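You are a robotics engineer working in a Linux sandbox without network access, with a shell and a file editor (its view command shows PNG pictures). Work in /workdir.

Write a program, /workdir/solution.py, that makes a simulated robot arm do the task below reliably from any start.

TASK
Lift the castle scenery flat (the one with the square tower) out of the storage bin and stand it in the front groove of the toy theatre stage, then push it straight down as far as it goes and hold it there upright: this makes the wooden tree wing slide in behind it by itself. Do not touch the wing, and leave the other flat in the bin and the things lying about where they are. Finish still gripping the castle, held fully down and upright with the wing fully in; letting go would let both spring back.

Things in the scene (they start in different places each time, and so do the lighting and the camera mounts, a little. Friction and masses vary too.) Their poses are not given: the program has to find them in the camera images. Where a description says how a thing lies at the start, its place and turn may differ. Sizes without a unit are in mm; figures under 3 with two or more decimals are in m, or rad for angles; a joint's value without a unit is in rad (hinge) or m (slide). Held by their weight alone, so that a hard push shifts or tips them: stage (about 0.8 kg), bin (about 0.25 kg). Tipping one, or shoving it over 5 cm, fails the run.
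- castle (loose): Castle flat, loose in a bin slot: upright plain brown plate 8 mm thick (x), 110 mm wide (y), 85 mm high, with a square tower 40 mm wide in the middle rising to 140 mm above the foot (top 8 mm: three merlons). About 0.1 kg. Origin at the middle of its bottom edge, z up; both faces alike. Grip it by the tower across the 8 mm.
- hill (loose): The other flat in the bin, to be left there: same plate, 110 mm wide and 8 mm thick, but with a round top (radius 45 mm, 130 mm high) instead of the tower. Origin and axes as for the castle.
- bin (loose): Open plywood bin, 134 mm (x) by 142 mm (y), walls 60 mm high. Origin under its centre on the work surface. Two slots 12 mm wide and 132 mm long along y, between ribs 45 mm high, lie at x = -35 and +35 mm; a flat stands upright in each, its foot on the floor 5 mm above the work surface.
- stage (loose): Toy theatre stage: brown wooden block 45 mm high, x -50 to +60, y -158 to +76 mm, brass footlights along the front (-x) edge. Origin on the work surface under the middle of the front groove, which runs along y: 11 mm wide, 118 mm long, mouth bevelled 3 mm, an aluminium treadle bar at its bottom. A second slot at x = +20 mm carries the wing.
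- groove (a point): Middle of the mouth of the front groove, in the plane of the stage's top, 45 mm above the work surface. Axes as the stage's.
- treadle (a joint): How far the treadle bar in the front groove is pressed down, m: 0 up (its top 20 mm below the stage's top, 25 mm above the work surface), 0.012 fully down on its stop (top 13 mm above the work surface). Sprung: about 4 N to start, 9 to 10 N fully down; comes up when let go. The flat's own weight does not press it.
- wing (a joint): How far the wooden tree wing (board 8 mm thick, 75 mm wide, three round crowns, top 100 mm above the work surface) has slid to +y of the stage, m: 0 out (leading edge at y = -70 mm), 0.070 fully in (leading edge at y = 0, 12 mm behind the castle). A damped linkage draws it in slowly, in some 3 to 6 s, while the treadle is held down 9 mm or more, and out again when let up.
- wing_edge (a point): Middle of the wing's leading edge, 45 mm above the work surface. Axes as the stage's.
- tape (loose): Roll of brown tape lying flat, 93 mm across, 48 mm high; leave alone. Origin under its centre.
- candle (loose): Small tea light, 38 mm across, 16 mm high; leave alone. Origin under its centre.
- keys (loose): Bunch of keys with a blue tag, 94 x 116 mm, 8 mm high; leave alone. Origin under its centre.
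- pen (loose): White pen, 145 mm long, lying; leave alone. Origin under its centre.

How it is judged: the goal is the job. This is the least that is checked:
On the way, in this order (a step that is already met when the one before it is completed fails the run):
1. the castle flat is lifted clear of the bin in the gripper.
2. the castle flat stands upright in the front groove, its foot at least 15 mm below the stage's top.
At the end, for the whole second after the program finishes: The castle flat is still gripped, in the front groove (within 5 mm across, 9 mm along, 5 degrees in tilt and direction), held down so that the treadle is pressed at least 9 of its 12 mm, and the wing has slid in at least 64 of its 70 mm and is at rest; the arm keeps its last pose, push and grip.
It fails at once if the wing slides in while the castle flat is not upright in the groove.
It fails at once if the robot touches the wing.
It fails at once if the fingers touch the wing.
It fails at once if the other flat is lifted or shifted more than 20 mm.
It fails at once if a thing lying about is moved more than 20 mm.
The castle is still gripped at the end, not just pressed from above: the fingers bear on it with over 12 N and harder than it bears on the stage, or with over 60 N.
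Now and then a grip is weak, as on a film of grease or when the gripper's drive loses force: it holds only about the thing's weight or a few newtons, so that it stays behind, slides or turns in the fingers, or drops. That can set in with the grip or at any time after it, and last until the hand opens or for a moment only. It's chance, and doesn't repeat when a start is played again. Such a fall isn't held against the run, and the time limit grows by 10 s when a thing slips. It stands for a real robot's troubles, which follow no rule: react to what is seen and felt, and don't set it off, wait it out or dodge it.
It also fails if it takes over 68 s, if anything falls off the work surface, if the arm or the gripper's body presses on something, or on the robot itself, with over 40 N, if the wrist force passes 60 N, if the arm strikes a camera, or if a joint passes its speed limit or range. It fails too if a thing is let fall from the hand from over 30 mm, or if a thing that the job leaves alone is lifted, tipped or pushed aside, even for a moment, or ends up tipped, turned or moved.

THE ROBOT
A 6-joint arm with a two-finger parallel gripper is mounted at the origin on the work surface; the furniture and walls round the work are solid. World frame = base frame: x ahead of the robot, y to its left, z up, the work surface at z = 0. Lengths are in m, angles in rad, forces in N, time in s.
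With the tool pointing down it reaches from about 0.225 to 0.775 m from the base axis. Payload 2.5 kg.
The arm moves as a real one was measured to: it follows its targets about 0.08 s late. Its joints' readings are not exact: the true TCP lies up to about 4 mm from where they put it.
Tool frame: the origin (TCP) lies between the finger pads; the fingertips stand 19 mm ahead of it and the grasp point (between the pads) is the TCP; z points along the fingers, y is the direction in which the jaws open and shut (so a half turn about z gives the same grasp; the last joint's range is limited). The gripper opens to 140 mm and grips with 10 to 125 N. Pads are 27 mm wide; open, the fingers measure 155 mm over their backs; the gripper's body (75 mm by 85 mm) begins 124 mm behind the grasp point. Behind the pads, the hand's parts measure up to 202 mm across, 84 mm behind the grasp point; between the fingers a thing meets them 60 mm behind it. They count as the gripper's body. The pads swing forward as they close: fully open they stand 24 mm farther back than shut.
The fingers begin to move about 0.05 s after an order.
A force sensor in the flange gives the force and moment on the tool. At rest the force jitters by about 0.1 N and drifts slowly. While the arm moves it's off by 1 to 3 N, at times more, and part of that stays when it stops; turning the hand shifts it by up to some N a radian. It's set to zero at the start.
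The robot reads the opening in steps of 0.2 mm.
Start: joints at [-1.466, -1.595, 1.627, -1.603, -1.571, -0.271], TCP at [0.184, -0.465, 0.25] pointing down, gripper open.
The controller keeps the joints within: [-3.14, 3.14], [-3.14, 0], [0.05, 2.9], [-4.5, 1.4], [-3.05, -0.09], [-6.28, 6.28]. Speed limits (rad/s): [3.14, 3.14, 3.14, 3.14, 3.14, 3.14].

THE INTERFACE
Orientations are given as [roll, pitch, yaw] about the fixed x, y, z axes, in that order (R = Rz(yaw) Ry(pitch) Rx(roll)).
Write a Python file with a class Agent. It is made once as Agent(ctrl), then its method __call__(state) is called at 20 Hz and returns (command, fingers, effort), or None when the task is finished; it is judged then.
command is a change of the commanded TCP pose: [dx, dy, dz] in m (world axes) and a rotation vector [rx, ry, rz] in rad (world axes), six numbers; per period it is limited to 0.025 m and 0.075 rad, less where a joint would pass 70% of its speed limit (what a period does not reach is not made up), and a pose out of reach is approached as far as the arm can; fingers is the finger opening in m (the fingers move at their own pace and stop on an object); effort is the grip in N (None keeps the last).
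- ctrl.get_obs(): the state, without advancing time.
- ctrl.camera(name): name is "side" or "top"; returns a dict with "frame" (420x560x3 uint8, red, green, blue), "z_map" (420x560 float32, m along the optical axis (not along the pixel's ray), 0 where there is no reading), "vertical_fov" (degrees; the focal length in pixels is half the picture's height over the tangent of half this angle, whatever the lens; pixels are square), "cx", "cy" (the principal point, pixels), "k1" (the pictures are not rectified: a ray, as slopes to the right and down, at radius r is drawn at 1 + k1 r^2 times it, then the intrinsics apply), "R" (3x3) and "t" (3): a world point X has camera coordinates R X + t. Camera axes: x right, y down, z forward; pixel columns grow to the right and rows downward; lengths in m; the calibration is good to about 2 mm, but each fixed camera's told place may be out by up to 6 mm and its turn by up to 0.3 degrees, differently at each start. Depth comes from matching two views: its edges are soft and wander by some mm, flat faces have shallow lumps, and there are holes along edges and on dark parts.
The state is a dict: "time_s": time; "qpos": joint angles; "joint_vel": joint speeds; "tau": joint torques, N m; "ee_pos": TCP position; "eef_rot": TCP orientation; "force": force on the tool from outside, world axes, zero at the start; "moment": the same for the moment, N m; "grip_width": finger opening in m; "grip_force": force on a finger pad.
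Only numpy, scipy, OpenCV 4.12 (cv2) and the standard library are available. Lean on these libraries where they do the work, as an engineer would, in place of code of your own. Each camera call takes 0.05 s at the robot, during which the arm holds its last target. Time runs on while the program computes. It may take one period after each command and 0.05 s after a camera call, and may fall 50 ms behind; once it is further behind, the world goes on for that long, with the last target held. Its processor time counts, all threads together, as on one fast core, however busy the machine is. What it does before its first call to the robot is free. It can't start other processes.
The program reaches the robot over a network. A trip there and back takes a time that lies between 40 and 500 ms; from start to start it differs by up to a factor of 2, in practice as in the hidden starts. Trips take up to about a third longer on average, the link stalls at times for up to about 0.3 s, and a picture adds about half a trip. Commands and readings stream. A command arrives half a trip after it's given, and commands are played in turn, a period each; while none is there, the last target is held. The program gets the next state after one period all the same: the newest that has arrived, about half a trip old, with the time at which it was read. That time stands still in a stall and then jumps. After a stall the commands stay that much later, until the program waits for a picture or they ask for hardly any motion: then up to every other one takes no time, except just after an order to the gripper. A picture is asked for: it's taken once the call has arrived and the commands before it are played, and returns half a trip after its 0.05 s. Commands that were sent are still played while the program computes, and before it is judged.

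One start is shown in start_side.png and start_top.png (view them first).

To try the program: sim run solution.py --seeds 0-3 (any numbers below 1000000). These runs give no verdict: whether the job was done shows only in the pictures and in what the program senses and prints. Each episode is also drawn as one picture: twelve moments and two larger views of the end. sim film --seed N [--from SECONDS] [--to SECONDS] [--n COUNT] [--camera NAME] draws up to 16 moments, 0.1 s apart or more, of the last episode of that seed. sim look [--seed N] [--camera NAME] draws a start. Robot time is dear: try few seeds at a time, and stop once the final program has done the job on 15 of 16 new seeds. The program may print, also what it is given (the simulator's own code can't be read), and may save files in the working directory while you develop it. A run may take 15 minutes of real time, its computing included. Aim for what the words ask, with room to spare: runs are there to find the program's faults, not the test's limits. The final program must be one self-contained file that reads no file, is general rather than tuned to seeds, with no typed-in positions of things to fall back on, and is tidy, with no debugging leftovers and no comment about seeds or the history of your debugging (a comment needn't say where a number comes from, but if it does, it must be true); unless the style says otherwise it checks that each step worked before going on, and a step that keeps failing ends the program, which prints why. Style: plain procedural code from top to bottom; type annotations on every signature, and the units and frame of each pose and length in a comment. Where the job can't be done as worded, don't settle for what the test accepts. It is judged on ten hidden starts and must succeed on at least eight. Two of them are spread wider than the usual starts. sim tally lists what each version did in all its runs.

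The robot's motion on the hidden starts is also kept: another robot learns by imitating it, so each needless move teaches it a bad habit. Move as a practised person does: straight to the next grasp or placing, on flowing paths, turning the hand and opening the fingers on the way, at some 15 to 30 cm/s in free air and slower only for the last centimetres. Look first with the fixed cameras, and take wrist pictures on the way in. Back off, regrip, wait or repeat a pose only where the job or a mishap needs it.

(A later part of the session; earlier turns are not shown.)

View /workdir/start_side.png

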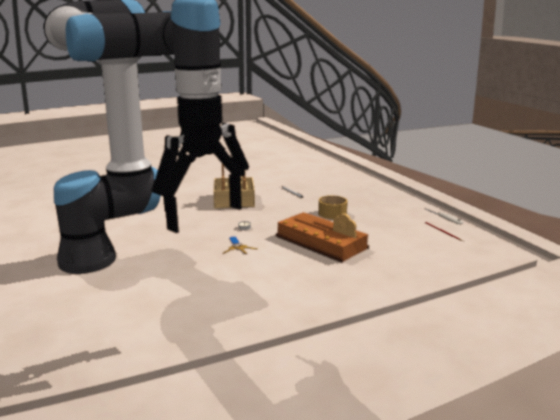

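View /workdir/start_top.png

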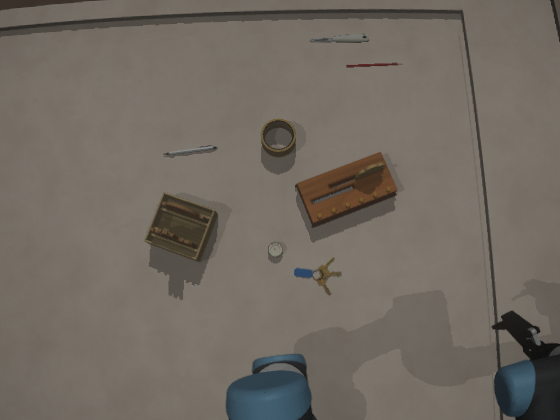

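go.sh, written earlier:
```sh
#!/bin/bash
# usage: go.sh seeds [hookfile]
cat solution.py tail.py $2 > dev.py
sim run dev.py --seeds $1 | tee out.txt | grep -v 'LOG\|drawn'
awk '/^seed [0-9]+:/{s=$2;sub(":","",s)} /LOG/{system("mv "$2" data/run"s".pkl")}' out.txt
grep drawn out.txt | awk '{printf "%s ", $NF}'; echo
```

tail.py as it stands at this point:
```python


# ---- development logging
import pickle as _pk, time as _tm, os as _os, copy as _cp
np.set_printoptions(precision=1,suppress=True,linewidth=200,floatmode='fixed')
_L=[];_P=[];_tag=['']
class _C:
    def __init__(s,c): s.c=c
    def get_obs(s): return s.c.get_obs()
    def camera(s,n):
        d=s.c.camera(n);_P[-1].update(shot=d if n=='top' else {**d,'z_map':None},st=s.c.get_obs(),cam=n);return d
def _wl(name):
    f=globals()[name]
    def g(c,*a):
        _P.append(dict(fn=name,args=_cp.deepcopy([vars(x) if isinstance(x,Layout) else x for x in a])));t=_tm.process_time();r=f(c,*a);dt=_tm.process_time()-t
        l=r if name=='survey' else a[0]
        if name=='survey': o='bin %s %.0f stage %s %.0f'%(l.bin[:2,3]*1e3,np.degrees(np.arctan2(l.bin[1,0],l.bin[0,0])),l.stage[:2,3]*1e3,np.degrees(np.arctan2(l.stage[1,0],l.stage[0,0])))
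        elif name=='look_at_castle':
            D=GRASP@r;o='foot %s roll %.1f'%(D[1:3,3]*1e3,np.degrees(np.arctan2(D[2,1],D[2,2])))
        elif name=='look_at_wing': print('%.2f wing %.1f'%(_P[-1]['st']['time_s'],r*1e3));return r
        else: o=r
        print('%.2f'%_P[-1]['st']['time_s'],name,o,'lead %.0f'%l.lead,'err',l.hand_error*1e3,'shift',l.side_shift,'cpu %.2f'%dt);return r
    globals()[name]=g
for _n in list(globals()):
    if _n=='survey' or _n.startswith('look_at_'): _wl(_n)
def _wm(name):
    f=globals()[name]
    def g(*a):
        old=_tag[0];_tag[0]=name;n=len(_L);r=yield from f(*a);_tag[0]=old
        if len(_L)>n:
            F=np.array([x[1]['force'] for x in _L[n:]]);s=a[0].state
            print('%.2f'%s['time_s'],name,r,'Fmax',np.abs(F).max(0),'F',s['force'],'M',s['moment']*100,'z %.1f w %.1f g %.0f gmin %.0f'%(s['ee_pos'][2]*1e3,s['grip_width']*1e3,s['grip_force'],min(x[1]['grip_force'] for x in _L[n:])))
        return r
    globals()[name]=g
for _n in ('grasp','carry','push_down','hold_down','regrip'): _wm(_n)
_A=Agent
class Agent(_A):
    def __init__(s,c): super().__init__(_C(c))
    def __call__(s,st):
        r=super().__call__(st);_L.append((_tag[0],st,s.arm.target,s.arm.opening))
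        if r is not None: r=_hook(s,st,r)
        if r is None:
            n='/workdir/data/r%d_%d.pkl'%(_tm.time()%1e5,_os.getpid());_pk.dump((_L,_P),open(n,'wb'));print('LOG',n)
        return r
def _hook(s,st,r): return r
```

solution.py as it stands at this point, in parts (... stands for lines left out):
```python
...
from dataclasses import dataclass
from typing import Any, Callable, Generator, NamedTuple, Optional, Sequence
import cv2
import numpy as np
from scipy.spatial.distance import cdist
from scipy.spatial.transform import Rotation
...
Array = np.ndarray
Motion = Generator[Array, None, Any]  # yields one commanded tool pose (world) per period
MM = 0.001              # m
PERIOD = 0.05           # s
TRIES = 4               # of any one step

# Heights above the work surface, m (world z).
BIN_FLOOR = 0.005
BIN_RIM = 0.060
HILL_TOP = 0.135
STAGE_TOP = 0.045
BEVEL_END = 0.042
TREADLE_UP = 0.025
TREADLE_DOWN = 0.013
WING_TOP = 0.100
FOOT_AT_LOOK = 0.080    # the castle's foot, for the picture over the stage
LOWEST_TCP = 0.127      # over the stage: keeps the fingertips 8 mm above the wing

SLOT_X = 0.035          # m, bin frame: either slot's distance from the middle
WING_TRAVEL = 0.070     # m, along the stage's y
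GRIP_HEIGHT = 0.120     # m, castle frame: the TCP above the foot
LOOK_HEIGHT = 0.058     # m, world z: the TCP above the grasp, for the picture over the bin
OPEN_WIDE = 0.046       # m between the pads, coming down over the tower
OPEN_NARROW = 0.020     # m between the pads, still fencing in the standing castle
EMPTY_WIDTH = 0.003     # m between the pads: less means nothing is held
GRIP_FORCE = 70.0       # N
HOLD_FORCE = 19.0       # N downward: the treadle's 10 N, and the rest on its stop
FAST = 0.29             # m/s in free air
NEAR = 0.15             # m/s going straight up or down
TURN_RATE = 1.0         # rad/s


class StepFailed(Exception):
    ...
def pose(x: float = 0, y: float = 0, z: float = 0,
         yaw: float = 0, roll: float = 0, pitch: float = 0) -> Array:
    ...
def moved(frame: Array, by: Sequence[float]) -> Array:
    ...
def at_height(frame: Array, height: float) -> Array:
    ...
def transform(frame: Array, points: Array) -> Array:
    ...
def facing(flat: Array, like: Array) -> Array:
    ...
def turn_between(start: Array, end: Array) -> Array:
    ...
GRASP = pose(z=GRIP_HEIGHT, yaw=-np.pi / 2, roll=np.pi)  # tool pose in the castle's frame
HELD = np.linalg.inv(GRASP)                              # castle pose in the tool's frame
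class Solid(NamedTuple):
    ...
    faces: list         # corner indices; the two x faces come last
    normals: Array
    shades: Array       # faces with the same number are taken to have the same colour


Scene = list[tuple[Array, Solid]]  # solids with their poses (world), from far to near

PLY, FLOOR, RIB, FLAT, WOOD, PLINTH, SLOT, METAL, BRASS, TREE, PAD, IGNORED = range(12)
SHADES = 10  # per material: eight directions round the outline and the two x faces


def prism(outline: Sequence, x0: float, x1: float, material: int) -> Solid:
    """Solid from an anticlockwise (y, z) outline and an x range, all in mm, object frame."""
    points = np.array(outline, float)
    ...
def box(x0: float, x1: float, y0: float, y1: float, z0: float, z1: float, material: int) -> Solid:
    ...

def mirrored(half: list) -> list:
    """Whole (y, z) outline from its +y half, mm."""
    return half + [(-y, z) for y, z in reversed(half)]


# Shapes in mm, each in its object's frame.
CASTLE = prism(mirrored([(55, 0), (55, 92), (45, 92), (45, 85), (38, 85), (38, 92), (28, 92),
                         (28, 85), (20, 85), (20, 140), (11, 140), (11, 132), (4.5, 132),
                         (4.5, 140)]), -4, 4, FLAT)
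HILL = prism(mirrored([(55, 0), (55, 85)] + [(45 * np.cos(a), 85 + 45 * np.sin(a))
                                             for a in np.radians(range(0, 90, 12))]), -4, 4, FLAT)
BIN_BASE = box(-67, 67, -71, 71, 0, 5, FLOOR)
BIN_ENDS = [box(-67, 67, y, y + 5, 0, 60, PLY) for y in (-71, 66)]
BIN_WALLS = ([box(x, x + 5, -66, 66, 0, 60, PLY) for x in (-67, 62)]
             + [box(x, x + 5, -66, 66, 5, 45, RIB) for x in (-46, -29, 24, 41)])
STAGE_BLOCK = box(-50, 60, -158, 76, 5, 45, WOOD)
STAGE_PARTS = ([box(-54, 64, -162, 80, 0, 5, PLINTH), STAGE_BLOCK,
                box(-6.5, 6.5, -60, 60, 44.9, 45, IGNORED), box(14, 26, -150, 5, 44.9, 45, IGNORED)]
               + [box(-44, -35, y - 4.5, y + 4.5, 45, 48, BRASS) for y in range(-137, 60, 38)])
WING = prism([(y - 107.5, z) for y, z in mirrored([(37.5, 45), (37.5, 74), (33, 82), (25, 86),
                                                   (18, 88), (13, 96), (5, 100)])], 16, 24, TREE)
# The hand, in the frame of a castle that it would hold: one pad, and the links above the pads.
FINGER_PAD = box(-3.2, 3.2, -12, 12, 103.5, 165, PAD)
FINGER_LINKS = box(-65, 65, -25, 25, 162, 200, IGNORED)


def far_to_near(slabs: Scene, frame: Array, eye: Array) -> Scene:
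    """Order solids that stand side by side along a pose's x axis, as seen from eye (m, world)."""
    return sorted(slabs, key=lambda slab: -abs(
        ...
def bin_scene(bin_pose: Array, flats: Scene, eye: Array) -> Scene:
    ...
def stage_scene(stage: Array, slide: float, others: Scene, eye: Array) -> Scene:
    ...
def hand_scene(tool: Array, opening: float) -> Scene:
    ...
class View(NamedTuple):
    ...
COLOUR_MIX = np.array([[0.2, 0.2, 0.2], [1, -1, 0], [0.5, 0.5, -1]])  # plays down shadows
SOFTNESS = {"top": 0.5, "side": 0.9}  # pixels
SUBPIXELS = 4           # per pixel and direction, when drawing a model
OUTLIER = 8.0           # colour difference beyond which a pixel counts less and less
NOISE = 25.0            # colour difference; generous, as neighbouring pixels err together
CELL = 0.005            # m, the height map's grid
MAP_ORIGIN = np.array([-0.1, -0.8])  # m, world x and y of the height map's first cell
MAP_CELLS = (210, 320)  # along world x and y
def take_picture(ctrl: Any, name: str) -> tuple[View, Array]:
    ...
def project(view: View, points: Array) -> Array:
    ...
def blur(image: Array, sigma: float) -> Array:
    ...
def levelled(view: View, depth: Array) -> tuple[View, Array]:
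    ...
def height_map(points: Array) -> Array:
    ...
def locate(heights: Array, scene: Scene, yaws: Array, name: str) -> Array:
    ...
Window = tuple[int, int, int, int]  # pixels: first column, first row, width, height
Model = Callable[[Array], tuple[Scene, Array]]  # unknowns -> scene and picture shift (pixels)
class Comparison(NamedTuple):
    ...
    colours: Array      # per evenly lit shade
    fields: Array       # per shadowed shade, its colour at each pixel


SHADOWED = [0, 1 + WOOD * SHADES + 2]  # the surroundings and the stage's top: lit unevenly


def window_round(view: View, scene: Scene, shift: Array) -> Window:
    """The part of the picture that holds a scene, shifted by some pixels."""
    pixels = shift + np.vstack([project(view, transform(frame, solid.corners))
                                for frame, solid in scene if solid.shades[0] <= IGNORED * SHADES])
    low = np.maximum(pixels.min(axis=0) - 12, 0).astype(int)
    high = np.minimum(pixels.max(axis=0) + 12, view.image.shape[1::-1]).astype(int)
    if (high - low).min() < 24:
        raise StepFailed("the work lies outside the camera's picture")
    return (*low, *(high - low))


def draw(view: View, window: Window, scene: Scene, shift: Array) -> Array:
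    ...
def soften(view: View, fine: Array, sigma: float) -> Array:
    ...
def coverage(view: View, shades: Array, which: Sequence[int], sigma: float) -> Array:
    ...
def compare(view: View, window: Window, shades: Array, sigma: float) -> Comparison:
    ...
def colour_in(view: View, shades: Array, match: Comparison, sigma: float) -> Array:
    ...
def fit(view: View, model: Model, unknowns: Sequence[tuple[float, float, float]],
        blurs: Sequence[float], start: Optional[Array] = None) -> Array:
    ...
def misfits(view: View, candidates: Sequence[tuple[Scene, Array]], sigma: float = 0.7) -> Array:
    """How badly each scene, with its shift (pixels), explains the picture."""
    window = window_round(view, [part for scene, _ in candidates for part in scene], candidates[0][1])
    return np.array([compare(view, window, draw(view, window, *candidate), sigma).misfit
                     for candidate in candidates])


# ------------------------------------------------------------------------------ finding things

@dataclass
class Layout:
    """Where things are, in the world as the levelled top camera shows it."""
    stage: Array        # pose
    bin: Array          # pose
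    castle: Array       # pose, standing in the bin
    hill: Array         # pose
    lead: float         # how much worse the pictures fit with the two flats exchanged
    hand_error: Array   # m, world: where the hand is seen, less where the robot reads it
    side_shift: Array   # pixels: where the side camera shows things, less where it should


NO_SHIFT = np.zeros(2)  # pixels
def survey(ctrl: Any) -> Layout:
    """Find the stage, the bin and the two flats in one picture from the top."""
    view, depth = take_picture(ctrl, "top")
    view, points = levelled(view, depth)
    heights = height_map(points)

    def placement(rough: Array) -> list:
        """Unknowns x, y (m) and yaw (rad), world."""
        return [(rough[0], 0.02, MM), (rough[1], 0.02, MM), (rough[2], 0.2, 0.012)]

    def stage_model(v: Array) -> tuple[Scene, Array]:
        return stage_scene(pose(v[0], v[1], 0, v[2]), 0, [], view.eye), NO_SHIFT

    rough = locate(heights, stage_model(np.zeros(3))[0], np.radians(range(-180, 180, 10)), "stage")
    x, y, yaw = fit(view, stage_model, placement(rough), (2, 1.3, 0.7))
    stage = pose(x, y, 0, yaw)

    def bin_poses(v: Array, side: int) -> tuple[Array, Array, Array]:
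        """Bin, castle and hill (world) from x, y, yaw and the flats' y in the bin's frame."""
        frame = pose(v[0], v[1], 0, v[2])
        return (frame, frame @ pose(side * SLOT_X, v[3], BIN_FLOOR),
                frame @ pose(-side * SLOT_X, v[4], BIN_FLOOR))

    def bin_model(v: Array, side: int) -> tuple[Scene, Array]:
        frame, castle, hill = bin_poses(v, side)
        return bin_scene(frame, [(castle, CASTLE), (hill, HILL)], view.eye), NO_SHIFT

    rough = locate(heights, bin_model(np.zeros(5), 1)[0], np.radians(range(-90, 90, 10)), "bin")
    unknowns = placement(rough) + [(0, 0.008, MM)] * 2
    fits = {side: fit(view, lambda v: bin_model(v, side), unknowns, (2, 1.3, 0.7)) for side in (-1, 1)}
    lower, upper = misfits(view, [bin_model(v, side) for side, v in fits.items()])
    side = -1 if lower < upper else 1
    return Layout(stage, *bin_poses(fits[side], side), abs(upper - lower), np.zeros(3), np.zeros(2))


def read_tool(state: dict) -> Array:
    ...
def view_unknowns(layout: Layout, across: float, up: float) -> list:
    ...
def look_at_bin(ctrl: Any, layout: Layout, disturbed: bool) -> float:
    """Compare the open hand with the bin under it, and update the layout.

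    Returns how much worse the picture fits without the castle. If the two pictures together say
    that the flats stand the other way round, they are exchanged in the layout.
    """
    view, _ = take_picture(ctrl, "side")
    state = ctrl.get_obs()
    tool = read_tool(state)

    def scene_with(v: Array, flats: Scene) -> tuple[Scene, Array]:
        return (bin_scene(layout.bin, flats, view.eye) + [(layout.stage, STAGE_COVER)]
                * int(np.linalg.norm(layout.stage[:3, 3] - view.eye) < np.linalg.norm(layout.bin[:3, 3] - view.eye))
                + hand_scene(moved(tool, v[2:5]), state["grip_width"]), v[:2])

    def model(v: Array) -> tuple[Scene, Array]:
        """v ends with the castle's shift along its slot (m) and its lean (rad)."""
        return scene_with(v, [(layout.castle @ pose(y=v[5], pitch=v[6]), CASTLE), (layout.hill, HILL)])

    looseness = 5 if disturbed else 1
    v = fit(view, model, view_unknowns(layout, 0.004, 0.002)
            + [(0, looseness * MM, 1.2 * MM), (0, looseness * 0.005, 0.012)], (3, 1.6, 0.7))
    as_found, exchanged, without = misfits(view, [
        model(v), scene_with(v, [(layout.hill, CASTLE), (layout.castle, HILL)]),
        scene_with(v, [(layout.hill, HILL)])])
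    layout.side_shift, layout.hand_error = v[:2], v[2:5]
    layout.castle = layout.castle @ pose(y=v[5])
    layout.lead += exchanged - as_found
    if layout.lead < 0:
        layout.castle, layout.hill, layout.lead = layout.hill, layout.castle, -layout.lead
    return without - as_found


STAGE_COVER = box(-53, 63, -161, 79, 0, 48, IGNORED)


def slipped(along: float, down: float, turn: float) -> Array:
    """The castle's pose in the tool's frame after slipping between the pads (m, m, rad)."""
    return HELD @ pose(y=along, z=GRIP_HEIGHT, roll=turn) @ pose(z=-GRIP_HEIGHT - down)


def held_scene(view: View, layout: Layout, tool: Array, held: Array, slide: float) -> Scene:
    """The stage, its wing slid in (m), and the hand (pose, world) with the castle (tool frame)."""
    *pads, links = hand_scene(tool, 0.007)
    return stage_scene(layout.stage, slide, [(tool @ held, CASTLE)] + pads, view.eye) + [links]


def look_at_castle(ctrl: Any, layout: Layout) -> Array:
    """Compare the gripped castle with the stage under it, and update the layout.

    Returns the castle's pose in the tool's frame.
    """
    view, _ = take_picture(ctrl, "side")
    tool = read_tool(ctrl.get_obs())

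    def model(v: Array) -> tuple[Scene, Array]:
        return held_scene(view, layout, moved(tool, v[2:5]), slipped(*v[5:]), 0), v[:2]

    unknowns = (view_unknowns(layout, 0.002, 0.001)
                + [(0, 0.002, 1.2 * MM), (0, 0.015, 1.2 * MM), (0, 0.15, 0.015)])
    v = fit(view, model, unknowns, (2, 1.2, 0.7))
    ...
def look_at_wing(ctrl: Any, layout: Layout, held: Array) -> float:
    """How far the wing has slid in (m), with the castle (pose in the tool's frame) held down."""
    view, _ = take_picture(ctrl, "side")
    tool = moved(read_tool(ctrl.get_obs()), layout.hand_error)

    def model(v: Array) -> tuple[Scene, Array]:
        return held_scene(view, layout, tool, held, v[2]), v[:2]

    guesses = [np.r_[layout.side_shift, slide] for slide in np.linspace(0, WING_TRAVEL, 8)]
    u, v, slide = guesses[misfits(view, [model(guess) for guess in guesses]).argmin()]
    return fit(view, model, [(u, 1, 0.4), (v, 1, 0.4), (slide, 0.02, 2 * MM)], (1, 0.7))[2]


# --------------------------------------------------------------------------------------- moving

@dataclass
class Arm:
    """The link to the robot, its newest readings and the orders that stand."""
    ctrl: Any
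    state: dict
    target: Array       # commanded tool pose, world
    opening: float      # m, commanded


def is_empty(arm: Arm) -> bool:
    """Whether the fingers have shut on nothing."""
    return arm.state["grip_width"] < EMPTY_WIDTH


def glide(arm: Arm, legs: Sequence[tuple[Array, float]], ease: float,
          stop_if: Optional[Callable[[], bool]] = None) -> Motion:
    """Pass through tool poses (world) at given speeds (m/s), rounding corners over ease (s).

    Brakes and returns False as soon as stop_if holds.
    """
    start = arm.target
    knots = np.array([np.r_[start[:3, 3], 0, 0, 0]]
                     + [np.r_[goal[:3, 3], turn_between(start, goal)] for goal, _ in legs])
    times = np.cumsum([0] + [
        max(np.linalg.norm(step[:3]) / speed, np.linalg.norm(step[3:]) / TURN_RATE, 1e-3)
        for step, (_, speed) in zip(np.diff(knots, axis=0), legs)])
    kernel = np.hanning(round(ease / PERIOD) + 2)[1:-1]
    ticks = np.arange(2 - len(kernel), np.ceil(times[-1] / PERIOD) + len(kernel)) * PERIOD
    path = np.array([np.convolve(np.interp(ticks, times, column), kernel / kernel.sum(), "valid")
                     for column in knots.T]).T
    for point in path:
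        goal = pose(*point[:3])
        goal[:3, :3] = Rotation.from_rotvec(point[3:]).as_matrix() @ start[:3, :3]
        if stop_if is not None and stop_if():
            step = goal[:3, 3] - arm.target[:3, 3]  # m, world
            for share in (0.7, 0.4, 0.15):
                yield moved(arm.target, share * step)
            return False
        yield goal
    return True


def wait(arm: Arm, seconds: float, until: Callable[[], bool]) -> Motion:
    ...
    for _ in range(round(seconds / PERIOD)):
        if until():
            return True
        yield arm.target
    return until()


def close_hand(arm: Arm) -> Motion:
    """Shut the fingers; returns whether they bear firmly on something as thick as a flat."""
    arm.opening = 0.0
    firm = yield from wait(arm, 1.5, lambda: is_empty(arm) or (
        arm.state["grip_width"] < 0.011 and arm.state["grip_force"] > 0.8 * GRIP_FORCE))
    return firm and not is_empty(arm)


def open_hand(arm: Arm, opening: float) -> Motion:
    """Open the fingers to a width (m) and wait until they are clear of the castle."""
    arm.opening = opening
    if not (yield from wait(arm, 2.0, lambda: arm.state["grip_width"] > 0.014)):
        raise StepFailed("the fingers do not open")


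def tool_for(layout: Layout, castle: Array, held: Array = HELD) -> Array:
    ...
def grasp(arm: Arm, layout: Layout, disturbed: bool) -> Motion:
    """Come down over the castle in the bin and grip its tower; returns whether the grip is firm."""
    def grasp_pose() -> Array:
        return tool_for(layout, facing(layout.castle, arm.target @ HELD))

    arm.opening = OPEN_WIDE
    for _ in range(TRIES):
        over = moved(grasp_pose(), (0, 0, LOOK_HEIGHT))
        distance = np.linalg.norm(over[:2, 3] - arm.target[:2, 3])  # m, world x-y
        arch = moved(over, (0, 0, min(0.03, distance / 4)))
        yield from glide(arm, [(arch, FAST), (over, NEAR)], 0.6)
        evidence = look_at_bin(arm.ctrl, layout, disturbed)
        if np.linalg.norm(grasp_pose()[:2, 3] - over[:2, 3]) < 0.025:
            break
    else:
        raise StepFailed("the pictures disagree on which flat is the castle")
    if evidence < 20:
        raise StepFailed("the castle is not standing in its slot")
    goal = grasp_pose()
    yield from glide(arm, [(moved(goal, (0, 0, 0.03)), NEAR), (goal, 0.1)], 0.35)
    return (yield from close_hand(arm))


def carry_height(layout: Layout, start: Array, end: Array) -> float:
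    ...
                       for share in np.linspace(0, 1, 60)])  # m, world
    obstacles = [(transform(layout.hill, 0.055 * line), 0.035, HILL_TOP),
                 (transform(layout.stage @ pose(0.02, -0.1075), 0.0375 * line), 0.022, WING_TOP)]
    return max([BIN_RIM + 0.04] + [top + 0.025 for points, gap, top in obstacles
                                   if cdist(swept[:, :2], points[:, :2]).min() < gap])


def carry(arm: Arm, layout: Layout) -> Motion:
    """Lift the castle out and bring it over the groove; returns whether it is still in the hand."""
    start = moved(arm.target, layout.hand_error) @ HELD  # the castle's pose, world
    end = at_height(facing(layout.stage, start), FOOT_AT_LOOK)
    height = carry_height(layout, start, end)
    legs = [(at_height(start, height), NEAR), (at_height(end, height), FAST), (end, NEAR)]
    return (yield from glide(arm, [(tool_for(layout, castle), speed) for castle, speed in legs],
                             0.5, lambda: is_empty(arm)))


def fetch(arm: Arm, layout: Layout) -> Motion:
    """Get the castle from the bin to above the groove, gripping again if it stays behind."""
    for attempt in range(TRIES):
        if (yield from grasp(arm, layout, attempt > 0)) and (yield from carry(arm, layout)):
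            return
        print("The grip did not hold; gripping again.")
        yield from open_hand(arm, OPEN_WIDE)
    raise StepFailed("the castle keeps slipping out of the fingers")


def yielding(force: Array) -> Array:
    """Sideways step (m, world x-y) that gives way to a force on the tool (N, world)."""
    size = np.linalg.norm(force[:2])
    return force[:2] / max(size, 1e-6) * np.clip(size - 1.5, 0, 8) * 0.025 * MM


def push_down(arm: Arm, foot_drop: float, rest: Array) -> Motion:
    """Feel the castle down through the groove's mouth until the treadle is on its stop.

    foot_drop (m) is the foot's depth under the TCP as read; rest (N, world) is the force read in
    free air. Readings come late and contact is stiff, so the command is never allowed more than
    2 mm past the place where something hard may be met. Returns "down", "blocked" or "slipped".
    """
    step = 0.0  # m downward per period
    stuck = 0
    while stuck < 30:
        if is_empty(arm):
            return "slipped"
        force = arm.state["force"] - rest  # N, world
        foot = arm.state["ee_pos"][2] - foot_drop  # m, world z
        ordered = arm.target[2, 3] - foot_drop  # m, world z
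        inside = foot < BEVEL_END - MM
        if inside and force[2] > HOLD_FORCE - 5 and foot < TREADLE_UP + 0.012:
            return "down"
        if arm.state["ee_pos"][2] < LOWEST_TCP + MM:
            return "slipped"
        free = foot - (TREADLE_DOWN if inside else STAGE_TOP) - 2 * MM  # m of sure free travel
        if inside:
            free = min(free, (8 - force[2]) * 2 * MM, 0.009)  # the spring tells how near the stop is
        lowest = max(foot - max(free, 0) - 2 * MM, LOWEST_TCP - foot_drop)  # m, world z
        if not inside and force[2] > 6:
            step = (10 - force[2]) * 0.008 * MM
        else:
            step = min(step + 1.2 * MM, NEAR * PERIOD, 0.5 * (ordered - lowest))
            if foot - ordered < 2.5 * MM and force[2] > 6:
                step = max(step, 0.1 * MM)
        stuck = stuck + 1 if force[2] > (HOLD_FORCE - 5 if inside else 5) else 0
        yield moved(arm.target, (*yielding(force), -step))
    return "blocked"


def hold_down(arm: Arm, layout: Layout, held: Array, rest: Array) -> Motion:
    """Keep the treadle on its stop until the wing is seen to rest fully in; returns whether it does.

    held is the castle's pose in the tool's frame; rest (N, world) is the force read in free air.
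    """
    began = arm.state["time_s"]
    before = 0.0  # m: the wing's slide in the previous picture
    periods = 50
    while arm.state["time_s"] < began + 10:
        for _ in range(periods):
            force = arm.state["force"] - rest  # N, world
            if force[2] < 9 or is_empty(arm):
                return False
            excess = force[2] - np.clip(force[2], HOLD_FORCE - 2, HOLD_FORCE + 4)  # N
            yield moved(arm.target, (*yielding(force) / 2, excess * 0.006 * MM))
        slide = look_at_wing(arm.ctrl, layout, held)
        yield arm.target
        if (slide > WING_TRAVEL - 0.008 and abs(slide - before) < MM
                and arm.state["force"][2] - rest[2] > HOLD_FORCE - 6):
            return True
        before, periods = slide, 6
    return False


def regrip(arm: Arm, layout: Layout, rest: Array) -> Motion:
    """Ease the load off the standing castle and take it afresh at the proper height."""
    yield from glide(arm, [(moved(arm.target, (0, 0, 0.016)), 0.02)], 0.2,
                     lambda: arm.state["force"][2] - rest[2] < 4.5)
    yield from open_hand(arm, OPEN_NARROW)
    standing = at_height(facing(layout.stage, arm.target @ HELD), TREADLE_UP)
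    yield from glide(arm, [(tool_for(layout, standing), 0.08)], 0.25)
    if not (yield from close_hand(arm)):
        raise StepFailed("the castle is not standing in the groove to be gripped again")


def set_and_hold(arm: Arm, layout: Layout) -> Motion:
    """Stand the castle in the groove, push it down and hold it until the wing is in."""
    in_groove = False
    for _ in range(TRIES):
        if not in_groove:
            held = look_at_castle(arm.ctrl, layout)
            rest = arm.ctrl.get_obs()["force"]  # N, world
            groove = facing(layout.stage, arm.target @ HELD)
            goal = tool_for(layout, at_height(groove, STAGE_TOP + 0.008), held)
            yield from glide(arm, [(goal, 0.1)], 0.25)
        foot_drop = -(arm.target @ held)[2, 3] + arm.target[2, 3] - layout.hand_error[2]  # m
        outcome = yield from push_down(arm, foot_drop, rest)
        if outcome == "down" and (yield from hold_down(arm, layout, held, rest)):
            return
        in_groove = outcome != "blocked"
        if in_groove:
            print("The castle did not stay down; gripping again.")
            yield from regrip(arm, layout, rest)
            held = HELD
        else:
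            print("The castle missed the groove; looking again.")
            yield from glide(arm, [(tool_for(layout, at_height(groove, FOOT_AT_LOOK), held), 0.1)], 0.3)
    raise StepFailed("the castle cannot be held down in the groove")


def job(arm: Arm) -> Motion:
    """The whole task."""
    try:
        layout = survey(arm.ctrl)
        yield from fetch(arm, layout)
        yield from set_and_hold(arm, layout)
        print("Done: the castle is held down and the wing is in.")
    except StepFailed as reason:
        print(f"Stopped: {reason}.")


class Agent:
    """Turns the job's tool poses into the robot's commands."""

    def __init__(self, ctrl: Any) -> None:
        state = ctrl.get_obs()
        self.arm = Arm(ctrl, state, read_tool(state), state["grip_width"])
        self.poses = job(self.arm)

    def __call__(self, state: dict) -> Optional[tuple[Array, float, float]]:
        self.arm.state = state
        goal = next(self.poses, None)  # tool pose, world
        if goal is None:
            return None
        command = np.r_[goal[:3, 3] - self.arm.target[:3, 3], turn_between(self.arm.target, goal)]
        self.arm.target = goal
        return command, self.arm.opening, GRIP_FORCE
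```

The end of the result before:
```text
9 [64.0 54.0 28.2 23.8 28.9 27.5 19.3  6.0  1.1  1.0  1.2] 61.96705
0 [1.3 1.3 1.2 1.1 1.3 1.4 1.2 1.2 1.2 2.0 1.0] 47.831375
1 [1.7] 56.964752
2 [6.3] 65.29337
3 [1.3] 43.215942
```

```bash
cd /workdir; python3 - <<'E'
s=open('solution.py').read()
def rep(a,b):
    global s
    assert s.count(a)==1,a
    s=s.replace(a,b)
def between(a,b,new):
    global s
    i=s.index(a);j=s.index(b,i);s=s[:i]+new+s[j:]
rep("BEVEL_END = 0.042\n","")
rep("TREADLE_DOWN = 0.013\n","")
rep("LOWEST_TCP = 0.127      # over the stage: keeps the fingertips 8 mm above the wing","LOWEST_TCP = 0.125      # over the stage: keeps the fingertips 6 mm above the wing's crown")
rep("HOLD_FORCE = 19.0       # N downward: the treadle's 10 N, and the rest on its stop","""HOLD_FORCE = 20.0       # N downward: the treadle's 10 N, and the rest on its stop
FEEL_FORCE = 5.0        # N downward, sliding over the stage's top
SENSOR_HEIGHT = 0.42    # m, tool z: lever between the castle's foot and the moment readings""")
rep("SLOT, METAL, BRASS, TREE, PAD, IGNORED = range(12)","BRASS, TREE, PAD, IGNORED = range(10)")
between("CASTLE = prism(","HILL = ",'''BATTLEMENTS = [(55, 92), (45, 92), (45, 85), (38, 85), (38, 92), (28, 92), (28, 85), (20, 85),
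               (20, 140), (11, 140), (11, 132), (4.5, 132), (4.5, 140)]
CASTLE = prism(mirrored([(55, 0)] + BATTLEMENTS), -4, 4, FLAT)
CASTLE_ABOVE_STAGE = prism(mirrored([(55, 32)] + BATTLEMENTS), -4, 4, FLAT)  # when held down
''')
between("STAGE_BLOCK = ","WING = prism",'''STAGE_PARTS = ([box(-53, 63, -161, 79, 0, 5, PLINTH), box(-50, 60, -158, 76, 5, 45, WOOD),
                box(-6.5, 6.5, -60, 60, 44.9, 45, IGNORED), box(14, 26, -150, 5, 44.9, 45, IGNORED)]
               + [box(-44, -35, y - 4.5, y + 4.5, 45, 48, BRASS) for y in range(-137, 60, 38)])
STAGE_COVER = box(-53, 63, -161, 79, 0, 48, IGNORED)
''')
rep("STAGE_COVER = box(-53, 63, -161, 79, 0, 48, IGNORED)\n\n\ndef slipped","def slipped")
rep("-12, 12, 103.5, 165","-12, 12, 105.5, 165")
rep("""    side_shift: Array   # pixels: where the side camera shows things, less where it should
""","""    side_shift: Array   # pixels: where the side camera shows things, less where it should
    grip_error: Array   # m, world: hand_error as it was believed to be when the fingers closed
""")
rep("abs(upper - lower), np.zeros(3), np.zeros(2))","abs(upper - lower),\n                  np.zeros(3), np.zeros(2), np.zeros(3))")
between("    def scene_with(v","    def model(v",'''    bin_range, stage_range = (np.linalg.norm(thing[:3, 3] - view.eye)  # m from the camera
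                              for thing in (layout.bin, layout.stage))
    in_front = [(layout.stage, STAGE_COVER)] if stage_range < bin_range else []

    def scene_with(v: Array, flats: Scene) -> tuple[Scene, Array]:
        return (bin_scene(layout.bin, flats, view.eye) + in_front
                + hand_scene(moved(tool, v[2:5]), state["grip_width"]), v[:2])

''')
rep("view_unknowns(layout, 0.004, 0.002)","view_unknowns(layout, 0.003, 0.002)")
between("def held_scene(","# --------------------------------------------------------------------------------------- moving",'''def held_scene(view: View, layout: Layout, tool: Array, castle: tuple[Array, Solid],
               slide: float) -> Scene:
    """The stage with its wing slid in (m), and the shut hand and the castle (poses, world)."""
    *pads, links = hand_scene(tool, 0.007)
    return stage_scene(layout.stage, slide, [castle] + pads, view.eye) + [links]


def look_at_castle(ctrl: Any, layout: Layout, suspect: bool) -> tuple[Array, float]:
    """Compare the gripped castle with the stage under it, and update the layout.

    Returns the castle's pose in the tool's frame, and the doubt (m) about the height of its foot.
    Small slips are below the picture's noise, so they count only if the grip is already suspect.
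    """
    view, _ = take_picture(ctrl, "side")
    tool = read_tool(ctrl.get_obs())

    def held(v: Array) -> Array:
        """What the hand's place was misjudged by along the slot shows as an off-centre grip."""
        off_centre = (layout.grip_error - v[2:5]) @ layout.castle[:3, 1]  # m, castle y
        return slipped(v[5] + off_centre, v[6], v[7])

    def model(v: Array) -> tuple[Scene, Array]:
        """v ends with the slip (m, m, rad) and the error (m) in the height of the grip."""
        hand = moved(tool, v[2:5])
        return held_scene(view, layout, moved(hand, (0, 0, v[8])), (hand @ held(v), CASTLE), 0), v[:2]

    def unknowns(down: float, turn: float) -> list:
        """With given spreads (m, rad) for the slip."""
        return view_unknowns(layout, 0.0025, 0.0005) + [
            (0, 0.0015, 1.2 * MM), (0, down, 1.2 * MM), (0, turn, 0.02), (0, 0.002, 1.2 * MM)]

    v = np.array([unknown[0] for unknown in unknowns(0, 0)])
    for index, choices in ((6, np.arange(-0.024, 0.037, 0.006)), (7, np.arange(-0.4, 0.41, 0.1))):
        guesses = [np.r_[v[:index], choice, v[index + 1:]] for choice in choices]
        v = guesses[misfits(view, [model(guess) for guess in guesses], 1.3).argmin()]
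    v = fit(view, model, unknowns(0.02, 0.15), (1.6, 0.8), v)
    firm = not suspect and abs(v[6]) < 0.004 and abs(v[7]) < 0.08
    if firm:
        v[6:8] = 0
    v = fit(view, model, unknowns(0.0003, 0.002) if firm else unknowns(0.02, 0.02 + abs(v[7])),
            (0.7,), v)
    layout.side_shift, layout.hand_error = v[:2], v[2:5]
    return held(v), 0.0012 if firm else 0.003


def look_at_wing(ctrl: Any, layout: Layout, held: Array,
                 before: Optional[View]) -> tuple[View, Optional[float]]:
    """A new view, and the wing's slide (m) if it has not moved since the view before.

    held is the castle's pose in the tool's frame; the castle is held down in the groove.
    """
    view, _ = take_picture(ctrl, "side")
    track = [(layout.stage @ pose(y=slide), WING) for slide in (0, WING_TRAVEL)]
    x, y, w, h = window_round(view, track, layout.side_shift, 2)
    if before is None or np.linalg.norm(
            blur((view.image - before.image)[y:y + h, x:x + w], 1), axis=2).max() > 4:
        return view, None
    tool = moved(read_tool(ctrl.get_obs()), layout.hand_error)
    slides = np.linspace(0, WING_TRAVEL, 15)  # m, stage y
    scenes = [held_scene(view, layout, tool, (tool @ held, CASTLE_ABOVE_STAGE), slide)
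              for slide in slides]
    return view, slides[misfits(view, [(scene, layout.side_shift) for scene in scenes]).argmin()]


''')
rep('''scene: Scene, shift: Array) -> Window:
    """The part of the picture that holds a scene, shifted by some pixels."""''','''scene: Scene, shift: Array, margin: int = 10) -> Window:
    """The part of the picture that holds a scene; shift and margin in pixels."""''')
rep("min(axis=0) - 12","min(axis=0) - margin");rep("max(axis=0) + 12","max(axis=0) + margin")
rep(".min() < 24",".min() < 2 * margin")
rep('''    opening: float      # m, commanded
''','''    opening: float      # m, commanded
    suspect: bool       # the grip has been felt to weaken, or been knocked, since the fingers closed
''')
rep('''def glide(''','''def is_weak(arm: Arm) -> bool:
    """Whether the pads bear with clearly less than the force ordered."""
    return arm.state["grip_force"] < 0.75 * GRIP_FORCE


def glide(''')
between("def close_hand(","def open_hand",'''def close_hand(arm: Arm) -> Motion:
    """Shut the fingers; returns whether they bear firmly on something as thick as a flat."""
    arm.opening = 0.0
    shut = yield from wait(arm, 1.2, lambda: is_empty(arm) or (
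        arm.state["grip_width"] < 0.011 and not is_weak(arm)))
    arm.suspect = False
    return shut and not is_empty(arm)


''')
rep("""    goal = grasp_pose()
""","""    layout.castle, layout.grip_error = facing(layout.castle, arm.target @ HELD), layout.hand_error
    goal = grasp_pose()
""")
between("def carry(arm","class Agent",'''def carry(arm: Arm, layout: Layout) -> Motion:
    """Lift the castle out and bring it over the groove; returns whether it got there.

    If the grip weakens while the castle is still right over its slot, it is lowered back in.
    """
    gripped = arm.target
    start = moved(gripped, layout.hand_error) @ HELD  # the castle's pose, world
    end = at_height(facing(layout.stage, start), FOOT_AT_LOOK)
    height = carry_height(layout, start, end)
    legs = [(at_height(start, height), NEAR), (at_height(end, height), FAST), (end, NEAR)]

    def in_trouble() -> bool:
        arm.suspect |= is_weak(arm)
        return is_empty(arm) or (is_weak(arm) and arm.target[2, 3] - gripped[2, 3] < 0.05)

    if (yield from glide(arm, [(tool_for(layout, castle), speed) for castle, speed in legs],
                         0.5, in_trouble)):
        return True
    if not is_empty(arm):
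        lowered = at_height(gripped, min(arm.target[2, 3], gripped[2, 3] + 0.015))
        yield from glide(arm, [(lowered, 0.08)], 0.2, lambda: is_empty(arm))
    return False


def fetch(arm: Arm, layout: Layout) -> Motion:
    """Get the castle from the bin to above the groove, gripping again if it stays behind."""
    for attempt in range(TRIES):
        if (yield from grasp(arm, layout, attempt > 0)) and (yield from carry(arm, layout)):
            return
        print("The grip did not hold; gripping again.")
        yield from open_hand(arm, OPEN_WIDE)
    raise StepFailed("the castle keeps slipping out of the fingers")


def load(arm: Arm, rest: dict, axes: Array = np.eye(3)) -> tuple[Array, Array]:
    """Force (N) and moment (N m) on the tool since a state in free air, along some axes (world)."""
    return ((arm.state["force"] - rest["force"]) @ axes,
            (arm.state["moment"] - rest["moment"]) @ axes)


def yielding(force: Array) -> Array:
    """Level step (m) that gives way to a force on the tool (N), along the force's own axes."""
    sideways = force * [1, 1, 0]
    size = np.linalg.norm(sideways)
    return sideways / max(size, 1e-6) * np.clip(size - 1.5, 0, 8) * 0.025 * MM


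def step_down(arm: Arm, lowest: float) -> float:
    """Downward step (m) towards a TCP height (m, world z) that the command may not pass.

    Readings come late and contact is stiff, so lowest is never far past a place known to be free.
    """
    return float(np.clip(0.6 * (arm.target[2, 3] - max(lowest, LOWEST_TCP)), 0, 2.5 * MM))


def enter(arm: Arm, groove: Array, level: float, doubt: float, rest: dict) -> Motion:
    """Feel the castle's foot into the groove's mouth; returns whether it went in.

    groove is the stage's pose (world); level (m, world z) is the TCP's height as read with the foot
    level with the stage's top, give or take doubt (m). A foot that lands on the top is slid lightly
    to and fro across the groove, and along it away from an end that bears the load.
    """
    axes = groove[:3, :3]
    origin = arm.target[:3, 3]  # m, world
    swing = 0.003  # m, stage x: where the present stroke ends
    moments = np.zeros(2)  # fading sums that give the contact's place along the groove
    for _ in range(round(8 / PERIOD)):
        force, moment = load(arm, rest, axes)
        height = arm.state["ee_pos"][2]  # m, world z
        if is_empty(arm):
            return False
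        if height < level - doubt - MM and force[2] < FEEL_FORCE:
            return True
        step = np.array([0, 0, -step_down(arm, min(height, level + doubt) - 1.6 * MM)])  # m, stage
        if force[2] > 2.5:
            arm.suspect = True
            offset = (arm.target[:3, 3] - origin) @ axes  # m, stage frame
            if (offset[0] - swing) * swing > 0 or force[0] * np.sign(swing) < -9:
                swing = -np.sign(swing) * min(abs(swing) + MM, 0.007)
            moments = 0.85 * moments + moment[1] * moment[[2, 1]]
            contact = SENSOR_HEIGHT * moments[0] / (moments[1] + 0.05)  # m, stage y
            away = -np.sign(contact) * (abs(contact) > 0.035 and -np.sign(contact) * offset[1] < 0.01)
            step = np.array([0.3 * np.sign(swing), 0.2 * away, 0.008 * (force[2] - FEEL_FORCE)]) * MM
        else:
            step += yielding(force)
        yield moved(arm.target, axes @ step)
    return False


def press(arm: Arm, rest: dict) -> Motion:
    """Push the castle down in the groove; returns whether the treadle reached its stop.

    The treadle's spring tells how far off the stop must still be.
    """
    free = entered = arm.state["ee_pos"][2]  # m, world z: the TCP is known to be free down to here
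    for _ in range(round(8 / PERIOD)):
        force, _ = load(arm, rest)
        height = arm.state["ee_pos"][2]  # m, world z
        if force[2] > HOLD_FORCE - 4:
            return True
        if is_empty(arm) or height < LOWEST_TCP + MM:
            return False
        warning = np.clip((9 - force[2]) * 1.6 * MM, 0, 0.011)  # m
        free = min(free, height - min(warning, 2 * MM + 3 * (entered - height)))
        step = max(step_down(arm, free - 1.8 * MM), 0.08 * MM * (force[2] > 9))  # m
        yield moved(arm.target, yielding(force) - [0, 0, step])
    return False


def hold(arm: Arm, layout: Layout, held: Array, rest: dict) -> Motion:
    """Keep the treadle on its stop until the wing is seen at rest.

    held is the castle's pose in the tool's frame. Returns the wing's slide (m), or None if the
    castle gives way in the fingers.
    """
    began = arm.state["time_s"]
    view = None
    periods = 44
    while arm.state["time_s"] < began + 12:
        for _ in range(periods):
            force, _ = load(arm, rest)
            if force[2] < 11 or is_empty(arm):
                return None
            excess = force[2] - np.clip(force[2], HOLD_FORCE - 3, HOLD_FORCE + 4)  # N
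            settling = yielding(force) if view is None else np.zeros(3)
            yield moved(arm.target, settling + [0, 0, excess * 0.006 * MM])
        view, slide = look_at_wing(arm.ctrl, layout, held, view)
        arm.state = arm.ctrl.get_obs()
        if slide is not None and load(arm, rest)[0][2] > HOLD_FORCE - 6:
            return None if is_weak(arm) else slide
        periods = 6
    raise StepFailed("the wing is not seen to come to rest")


def regrip(arm: Arm, layout: Layout, rest: dict) -> Motion:
    """Ease the load off the castle in the groove and take it afresh at the proper height."""
    standing = at_height(facing(layout.stage, arm.target @ HELD), TREADLE_UP)
    goal = tool_for(layout, standing)
    yield from glide(arm, [(moved(arm.target, (0, 0, 0.016)), 0.02)], 0.2,
                     lambda: load(arm, rest)[0][2] < 5)
    for _ in range(TRIES):
        yield from open_hand(arm, OPEN_NARROW)
        yield from glide(arm, [(goal, 0.08)], 0.25)
        if (yield from close_hand(arm)):
            return
    raise StepFailed("the castle cannot be gripped again in the groove")


def set_and_hold(arm: Arm, layout: Layout) -> Motion:
    """Stand the castle in the groove, push it down and hold it until the wing is in."""
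    groove = facing(layout.stage, arm.target @ HELD)
    for _ in range(TRIES):
        held, doubt = look_at_castle(arm.ctrl, layout, arm.suspect)
        rest = arm.ctrl.get_obs()
        level = tool_for(layout, at_height(groove, STAGE_TOP), held)
        yield from glide(arm, [(moved(level, (0, 0, 0.012)), 0.1),
                               (moved(level, (0, 0, doubt + 2 * MM)), 0.06)], 0.2)
        if (yield from enter(arm, groove, level[2, 3], doubt, rest)):
            break
        print("The castle missed the groove; looking again.")
        yield from glide(arm, [(moved(level, (0, 0, FOOT_AT_LOOK - STAGE_TOP)), 0.1)], 0.3)
    else:
        raise StepFailed("the castle does not go into the groove")
    for _ in range(2 * TRIES):
        if not (yield from press(arm, rest)) or is_weak(arm):
            print("The castle slides in the fingers; gripping again.")
            yield from regrip(arm, layout, rest)
            held = HELD
        elif (slide := (yield from hold(arm, layout, held, rest))) is not None:
            if slide < WING_TRAVEL - 0.012:
                raise StepFailed(f"the wing seems to rest only {slide / MM:.0f} mm in")
            return
    raise StepFailed("the castle cannot be held down")


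def job(arm: Arm) -> Motion:
    """The whole task."""
    try:
        layout = survey(arm.ctrl)
        yield from fetch(arm, layout)
        yield from set_and_hold(arm, layout)
        print("Done: the castle is held down and the wing is in.")
    except StepFailed as reason:
        print(f"Stopped: {reason}.")


''')
rep('state["grip_width"])\n        self.poses','state["grip_width"], False)\n        self.poses')
open('solution.py','w').write(s)
t=open('tail.py').read()
t=t.replace("D=GRASP@r;o='foot %s roll %.1f'%(","D=GRASP@r[0];o='doubt %.1f foot %s roll %.1f'%(r[1]*1e3,").replace("print('%.2f wing %.1f'%(_P[-1]['st']['time_s'],r*1e3));return r","r[1] is None or print('%.2f wing %.1f'%(_P[-1]['st']['time_s'],r[1]*1e3));return r")
t=t.replace("else x for x in a","else None if isinstance(x,View) else x for x in a").replace("'push_down','hold_down'","'enter','press','hold'")
t=t.replace("gmin %.0f'%(","gmin %.0f d'%(").replace("for x in _L[n:])))\n        return r","for x in _L[n:])),(a[0].target[:3,3]-_L[n][2][:3,3])@(a[0].target@HELD)[:3,:3]*1e3)\n        return r")
open('tail.py','w').write(t)
E
cat > exp3.py <<'E'

_enter=enter
def enter(arm,groove,level,doubt,rest):
    p0=arm.target[:3,3].copy();r=yield from _enter(arm,groove,level,doubt,rest)
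    if not r: return r
    yield from glide(arm,[(at_height(arm.target,level-.008),.02)],.1)
    R=groove[:3,:3];out=[]
    for ax in(0,1):
        w=[]
        for sg in(1,-1):
            for k in range(80):
                F,M=load(arm,rest,R);f=(M[1] if ax==0 else -M[0])/.42*sg
                if f>.45 and k>2: break
                yield moved(arm.target,R[:,ax]*sg*(.2 if ax==0 else .3)*MM)
            w.append((arm.state['ee_pos']-p0)@R[:,ax])
        yield from glide(arm,[(moved(arm.target,R[:,ax]*(np.mean(w)-(arm.target[:3,3]-p0)@R[:,ax])),.02)],.1)
        for _ in range(5): yield arm.target
        out+=[np.mean(w),w[0]-w[1]]
    print('TRUTH across,width,along,width',np.array(out)*1e3);_P.append(dict(fn='truth',p=p0+R@[out[0],out[2],0],T=arm.target,level=level))
    return r
E
./go.sh 4,8,10,12 exp3.py
```

```text
seed 4: ran (22.01 s, 1.14 s of it while the program computed)
  peaks (forces smoothed over 0.04 s; joint_speed as a share of its limit): {'wrist_N': 15.51, 'joint_speed': 0.33}
  printed:
    0.17 survey bin [532.8 109.8] -13 stage [702.5 -76.6] -17 lead 347 err [0.0 0.0 0.0] shift [0.0 0.0] cpu 0.45
    3.91 look_at_bin 444.81610107421875 lead 706 err [-0.6  0.8  1.3] shift [-0.0  0.9] cpu 0.17
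    5.33 grasp True Fmax [ 3.0  4.1 11.2] F [-0.1  2.9  2.7] M [ 7.0  2.1 -0.3] z 123.9 w 5.5 g 68 gmin 0 d [ 177.1  637.9 -126.5]
    8.32 carry True Fmax [1.9 4.5 2.8] F [-0.5  3.5 -1.6] M [8.1 1.6 0.7] z 204.2 w 5.5 g 68 gmin 68 d [ 251.9 -126.0   74.9]
    8.59 look_at_castle doubt 1.2 foot [ 0.3 -0.0] roll 0.0 lead 706 err [-0.3 -0.4  1.3] shift [0.1 0.8] cpu 0.38
    10.29 enter True Fmax [0.5 3.3 1.1] F [-0.6  2.9 -0.4] M [ 8.0  0.6 -0.9] z 161.5 w 5.5 g 68 gmin 68 d [-0.0  0.0 -4.5]
    TRUTH across,width,along,width [ 0.8  3.0 -0.0  8.3]
    17.54 press True Fmax [ 3.5  3.6 10.2] F [-1.8  3.8 15.6] M [32.8 67.8 -1.3] z 132.3 w 5.5 g 70 gmin 68 d [ -0.1  -0.0 -22.8]
    20.53 wing 70.0
    20.66 hold 0.07 Fmax [ 2.5  4.1 15.8] F [-1.8  3.5 15.7] M [31.7 75.6 -1.0] z 132.2 w 5.5 g 70 gmin 70 d [-0.4  0.0 -0.2]
    Done: the castle is held down and the wing is in.
seed 8: ran (24.08 s, 1.45 s of it while the program computed)
  peaks (forces smoothed over 0.04 s; joint_speed as a share of its limit): {'wrist_N': 30.4, 'joint_speed': 0.31}
  printed:
    0.23 survey bin [621.6 263.7] -21 stage [ 443.0 -153.5] 11 lead 516 err [0.0 0.0 0.0] shift [0.0 0.0] cpu 0.48
    4.89 look_at_bin 222.66607666015625 lead 664 err [ 1.7 -2.6  1.3] shift [0.8 2.1] cpu 0.14
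    6.29 grasp True Fmax [4.1 5.1 2.0] F [-2.7  4.0  1.4] M [ 2.2 -1.9  7.1] z 123.9 w 5.8 g 68 gmin 0 d [ 184.7  834.6 -126.5]
    9.07 carry True Fmax [2.9 6.1 2.5] F [-1.0 -0.3 -0.5] M [-11.8   5.4   1.2] z 204.9 w 5.8 g 68 gmin 68 d [-284.5 -352.5   74.9]
    9.38 look_at_castle doubt 3.0 foot [-1.1  4.1] roll -0.7 lead 664 err [ 3.9 -3.8  1.3] shift [0.9 1.8] cpu 0.59
    12.42 enter True Fmax [1.9 1.6 1.6] F [-1.3  0.4 -0.5] M [-8.8 25.5  4.7] z 155.4 w 5.8 g 68 gmin 68 d [ 0.0 -0.1 -8.1]
    TRUTH across,width,along,width [-1.6  3.0 -0.4  8.0]
    18.88 press True Fmax [2.0 3.6 9.2] F [-3.5  4.9 17.3] M [113.2  97.0   3.9] z 130.9 w 5.8 g 70 gmin 68 d [ -0.0  -0.2 -20.3]
    22.52 wing 70.0
    22.72 hold 0.07 Fmax [ 6.0  6.9 29.6] F [-2.2  1.8 20.8] M [10.3 35.7  2.5] z 130.7 w 5.8 g 71 gmin 70 d [-0.8  1.2  0.2]
    Done: the castle is held down and the wing is in.
seed 10: ran (23.82 s, 1.26 s of it while the program computed)
  peaks (forces smoothed over 0.04 s; joint_speed as a share of its limit): {'wrist_N': 19.44, 'joint_speed': 0.25}
  printed:
    0.19 survey bin [567.6 229.8] 35 stage [659.2 -85.3] -14 lead 381 err [0.0 0.0 0.0] shift [0.0 0.0] cpu 0.50
    4.47 look_at_bin 373.62548828125 lead 936 err [ 3.8 -0.7 -0.7] shift [-2.5 -1.7] cpu 0.17
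    6.05 grasp True Fmax [1.6 2.3 1.7] F [0.7 0.5 7.9] M [ 29.7 -18.4   3.4] z 125.7 w 6.0 g 55 gmin 0 d [ 673.6  359.8 -124.5]
    8.41 carry True Fmax [1.7 2.9 7.9] F [-0.4  0.3 -0.0] M [-25.7 -10.5  -4.4] z 217.8 w 5.5 g 68 gmin 55 d [ 192.0 -259.9   74.9]
    8.89 look_at_castle doubt 1.2 foot [-0.3 -0.1] roll -0.0 lead 936 err [ 4.5  1.1 -0.8] shift [-2.3 -1.6] cpu 0.40
    10.78 enter True Fmax [0.8 1.8 2.0] F [ 0.6  1.1 -0.6] M [-2.4  1.4 -4.0] z 163.6 w 5.5 g 68 gmin 68 d [-0.0 -0.0 -4.7]
    TRUTH across,width,along,width [1.9 2.3 1.5 8.2]
    19.24 press True Fmax [1.5 1.9 9.5] F [-2.4  2.0 15.7] M [ 34.4 100.8  -1.7] z 133.8 w 5.5 g 70 gmin 68 d [ -0.0  -0.0 -23.7]
    22.32 wing 70.0
    22.44 hold 0.07 Fmax [ 3.3  2.6 19.7] F [-1.6  1.7 18.0] M [18.2 66.8 -1.5] z 133.8 w 5.5 g 70 gmin 70 d [-0.8  0.1 -0.0]
    Done: the castle is held down and the wing is in.
seed 12: ran (23.54 s, 1.3 s of it while the program computed)
  peaks (forces smoothed over 0.04 s; joint_speed as a share of its limit): {'wrist_N': 24.27, 'joint_speed': 0.39}
  printed:
    0.17 survey bin [425.8 187.5] -15 stage [ 479.2 -203.6] -13 lead 208 err [0.0 0.0 0.0] shift [0.0 0.0] cpu 0.48
    4.22 look_at_bin 212.40380859375 lead 402 err [-0.5  0.6  0.2] shift [-2.5  0.5] cpu 0.15
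    5.58 grasp True Fmax [ 2.5  4.2 11.0] F [-0.5 -0.5  3.2] M [-37.1   8.8   3.5] z 125.0 w 5.5 g 69 gmin 0 d [  26.2  696.7 -125.4]
    9.06 carry True Fmax [2.6 3.7 3.2] F [-0.0  2.1 -0.4] M [-10.7  -6.7   3.1] z 211.8 w 5.5 g 68 gmin 68 d [ 175.0 -374.2   74.9]
    9.40 look_at_castle doubt 1.2 foot [-0.6 -0.1] roll 0.0 lead 402 err [-0.5  0.7  0.0] shift [-1.7  0.5] cpu 0.46
    11.36 enter True Fmax [1.2 1.7 1.1] F [-1.2  0.5 -0.8] M [-3.1 -6.3 -1.4] z 162.7 w 5.5 g 68 gmin 68 d [ 0.0  0.0 -4.7]
    TRUTH across,width,along,width [0.1 2.9 1.4 7.9]
    18.95 press True Fmax [ 2.1  2.3 15.1] F [-2.0  2.8 18.4] M [80.6 93.6  2.2] z 133.1 w 5.5 g 70 gmin 68 d [ -0.0   0.0 -23.4]
    22.01 wing 70.0
    22.16 hold 0.07 Fmax [ 3.4  4.0 24.9] F [-1.6  1.8 20.7] M [14.8 57.8  4.0] z 133.0 w 5.5 g 71 gmin 70 d [-0.9  0.6  0.0]
    Done: the castle is held down and the wing is in.
4 run
/workdir/pics/film_26_4.png /workdir/pics/film_26_8.png /workdir/pics/film_26_10.png /workdir/pics/film_26_12.png
```

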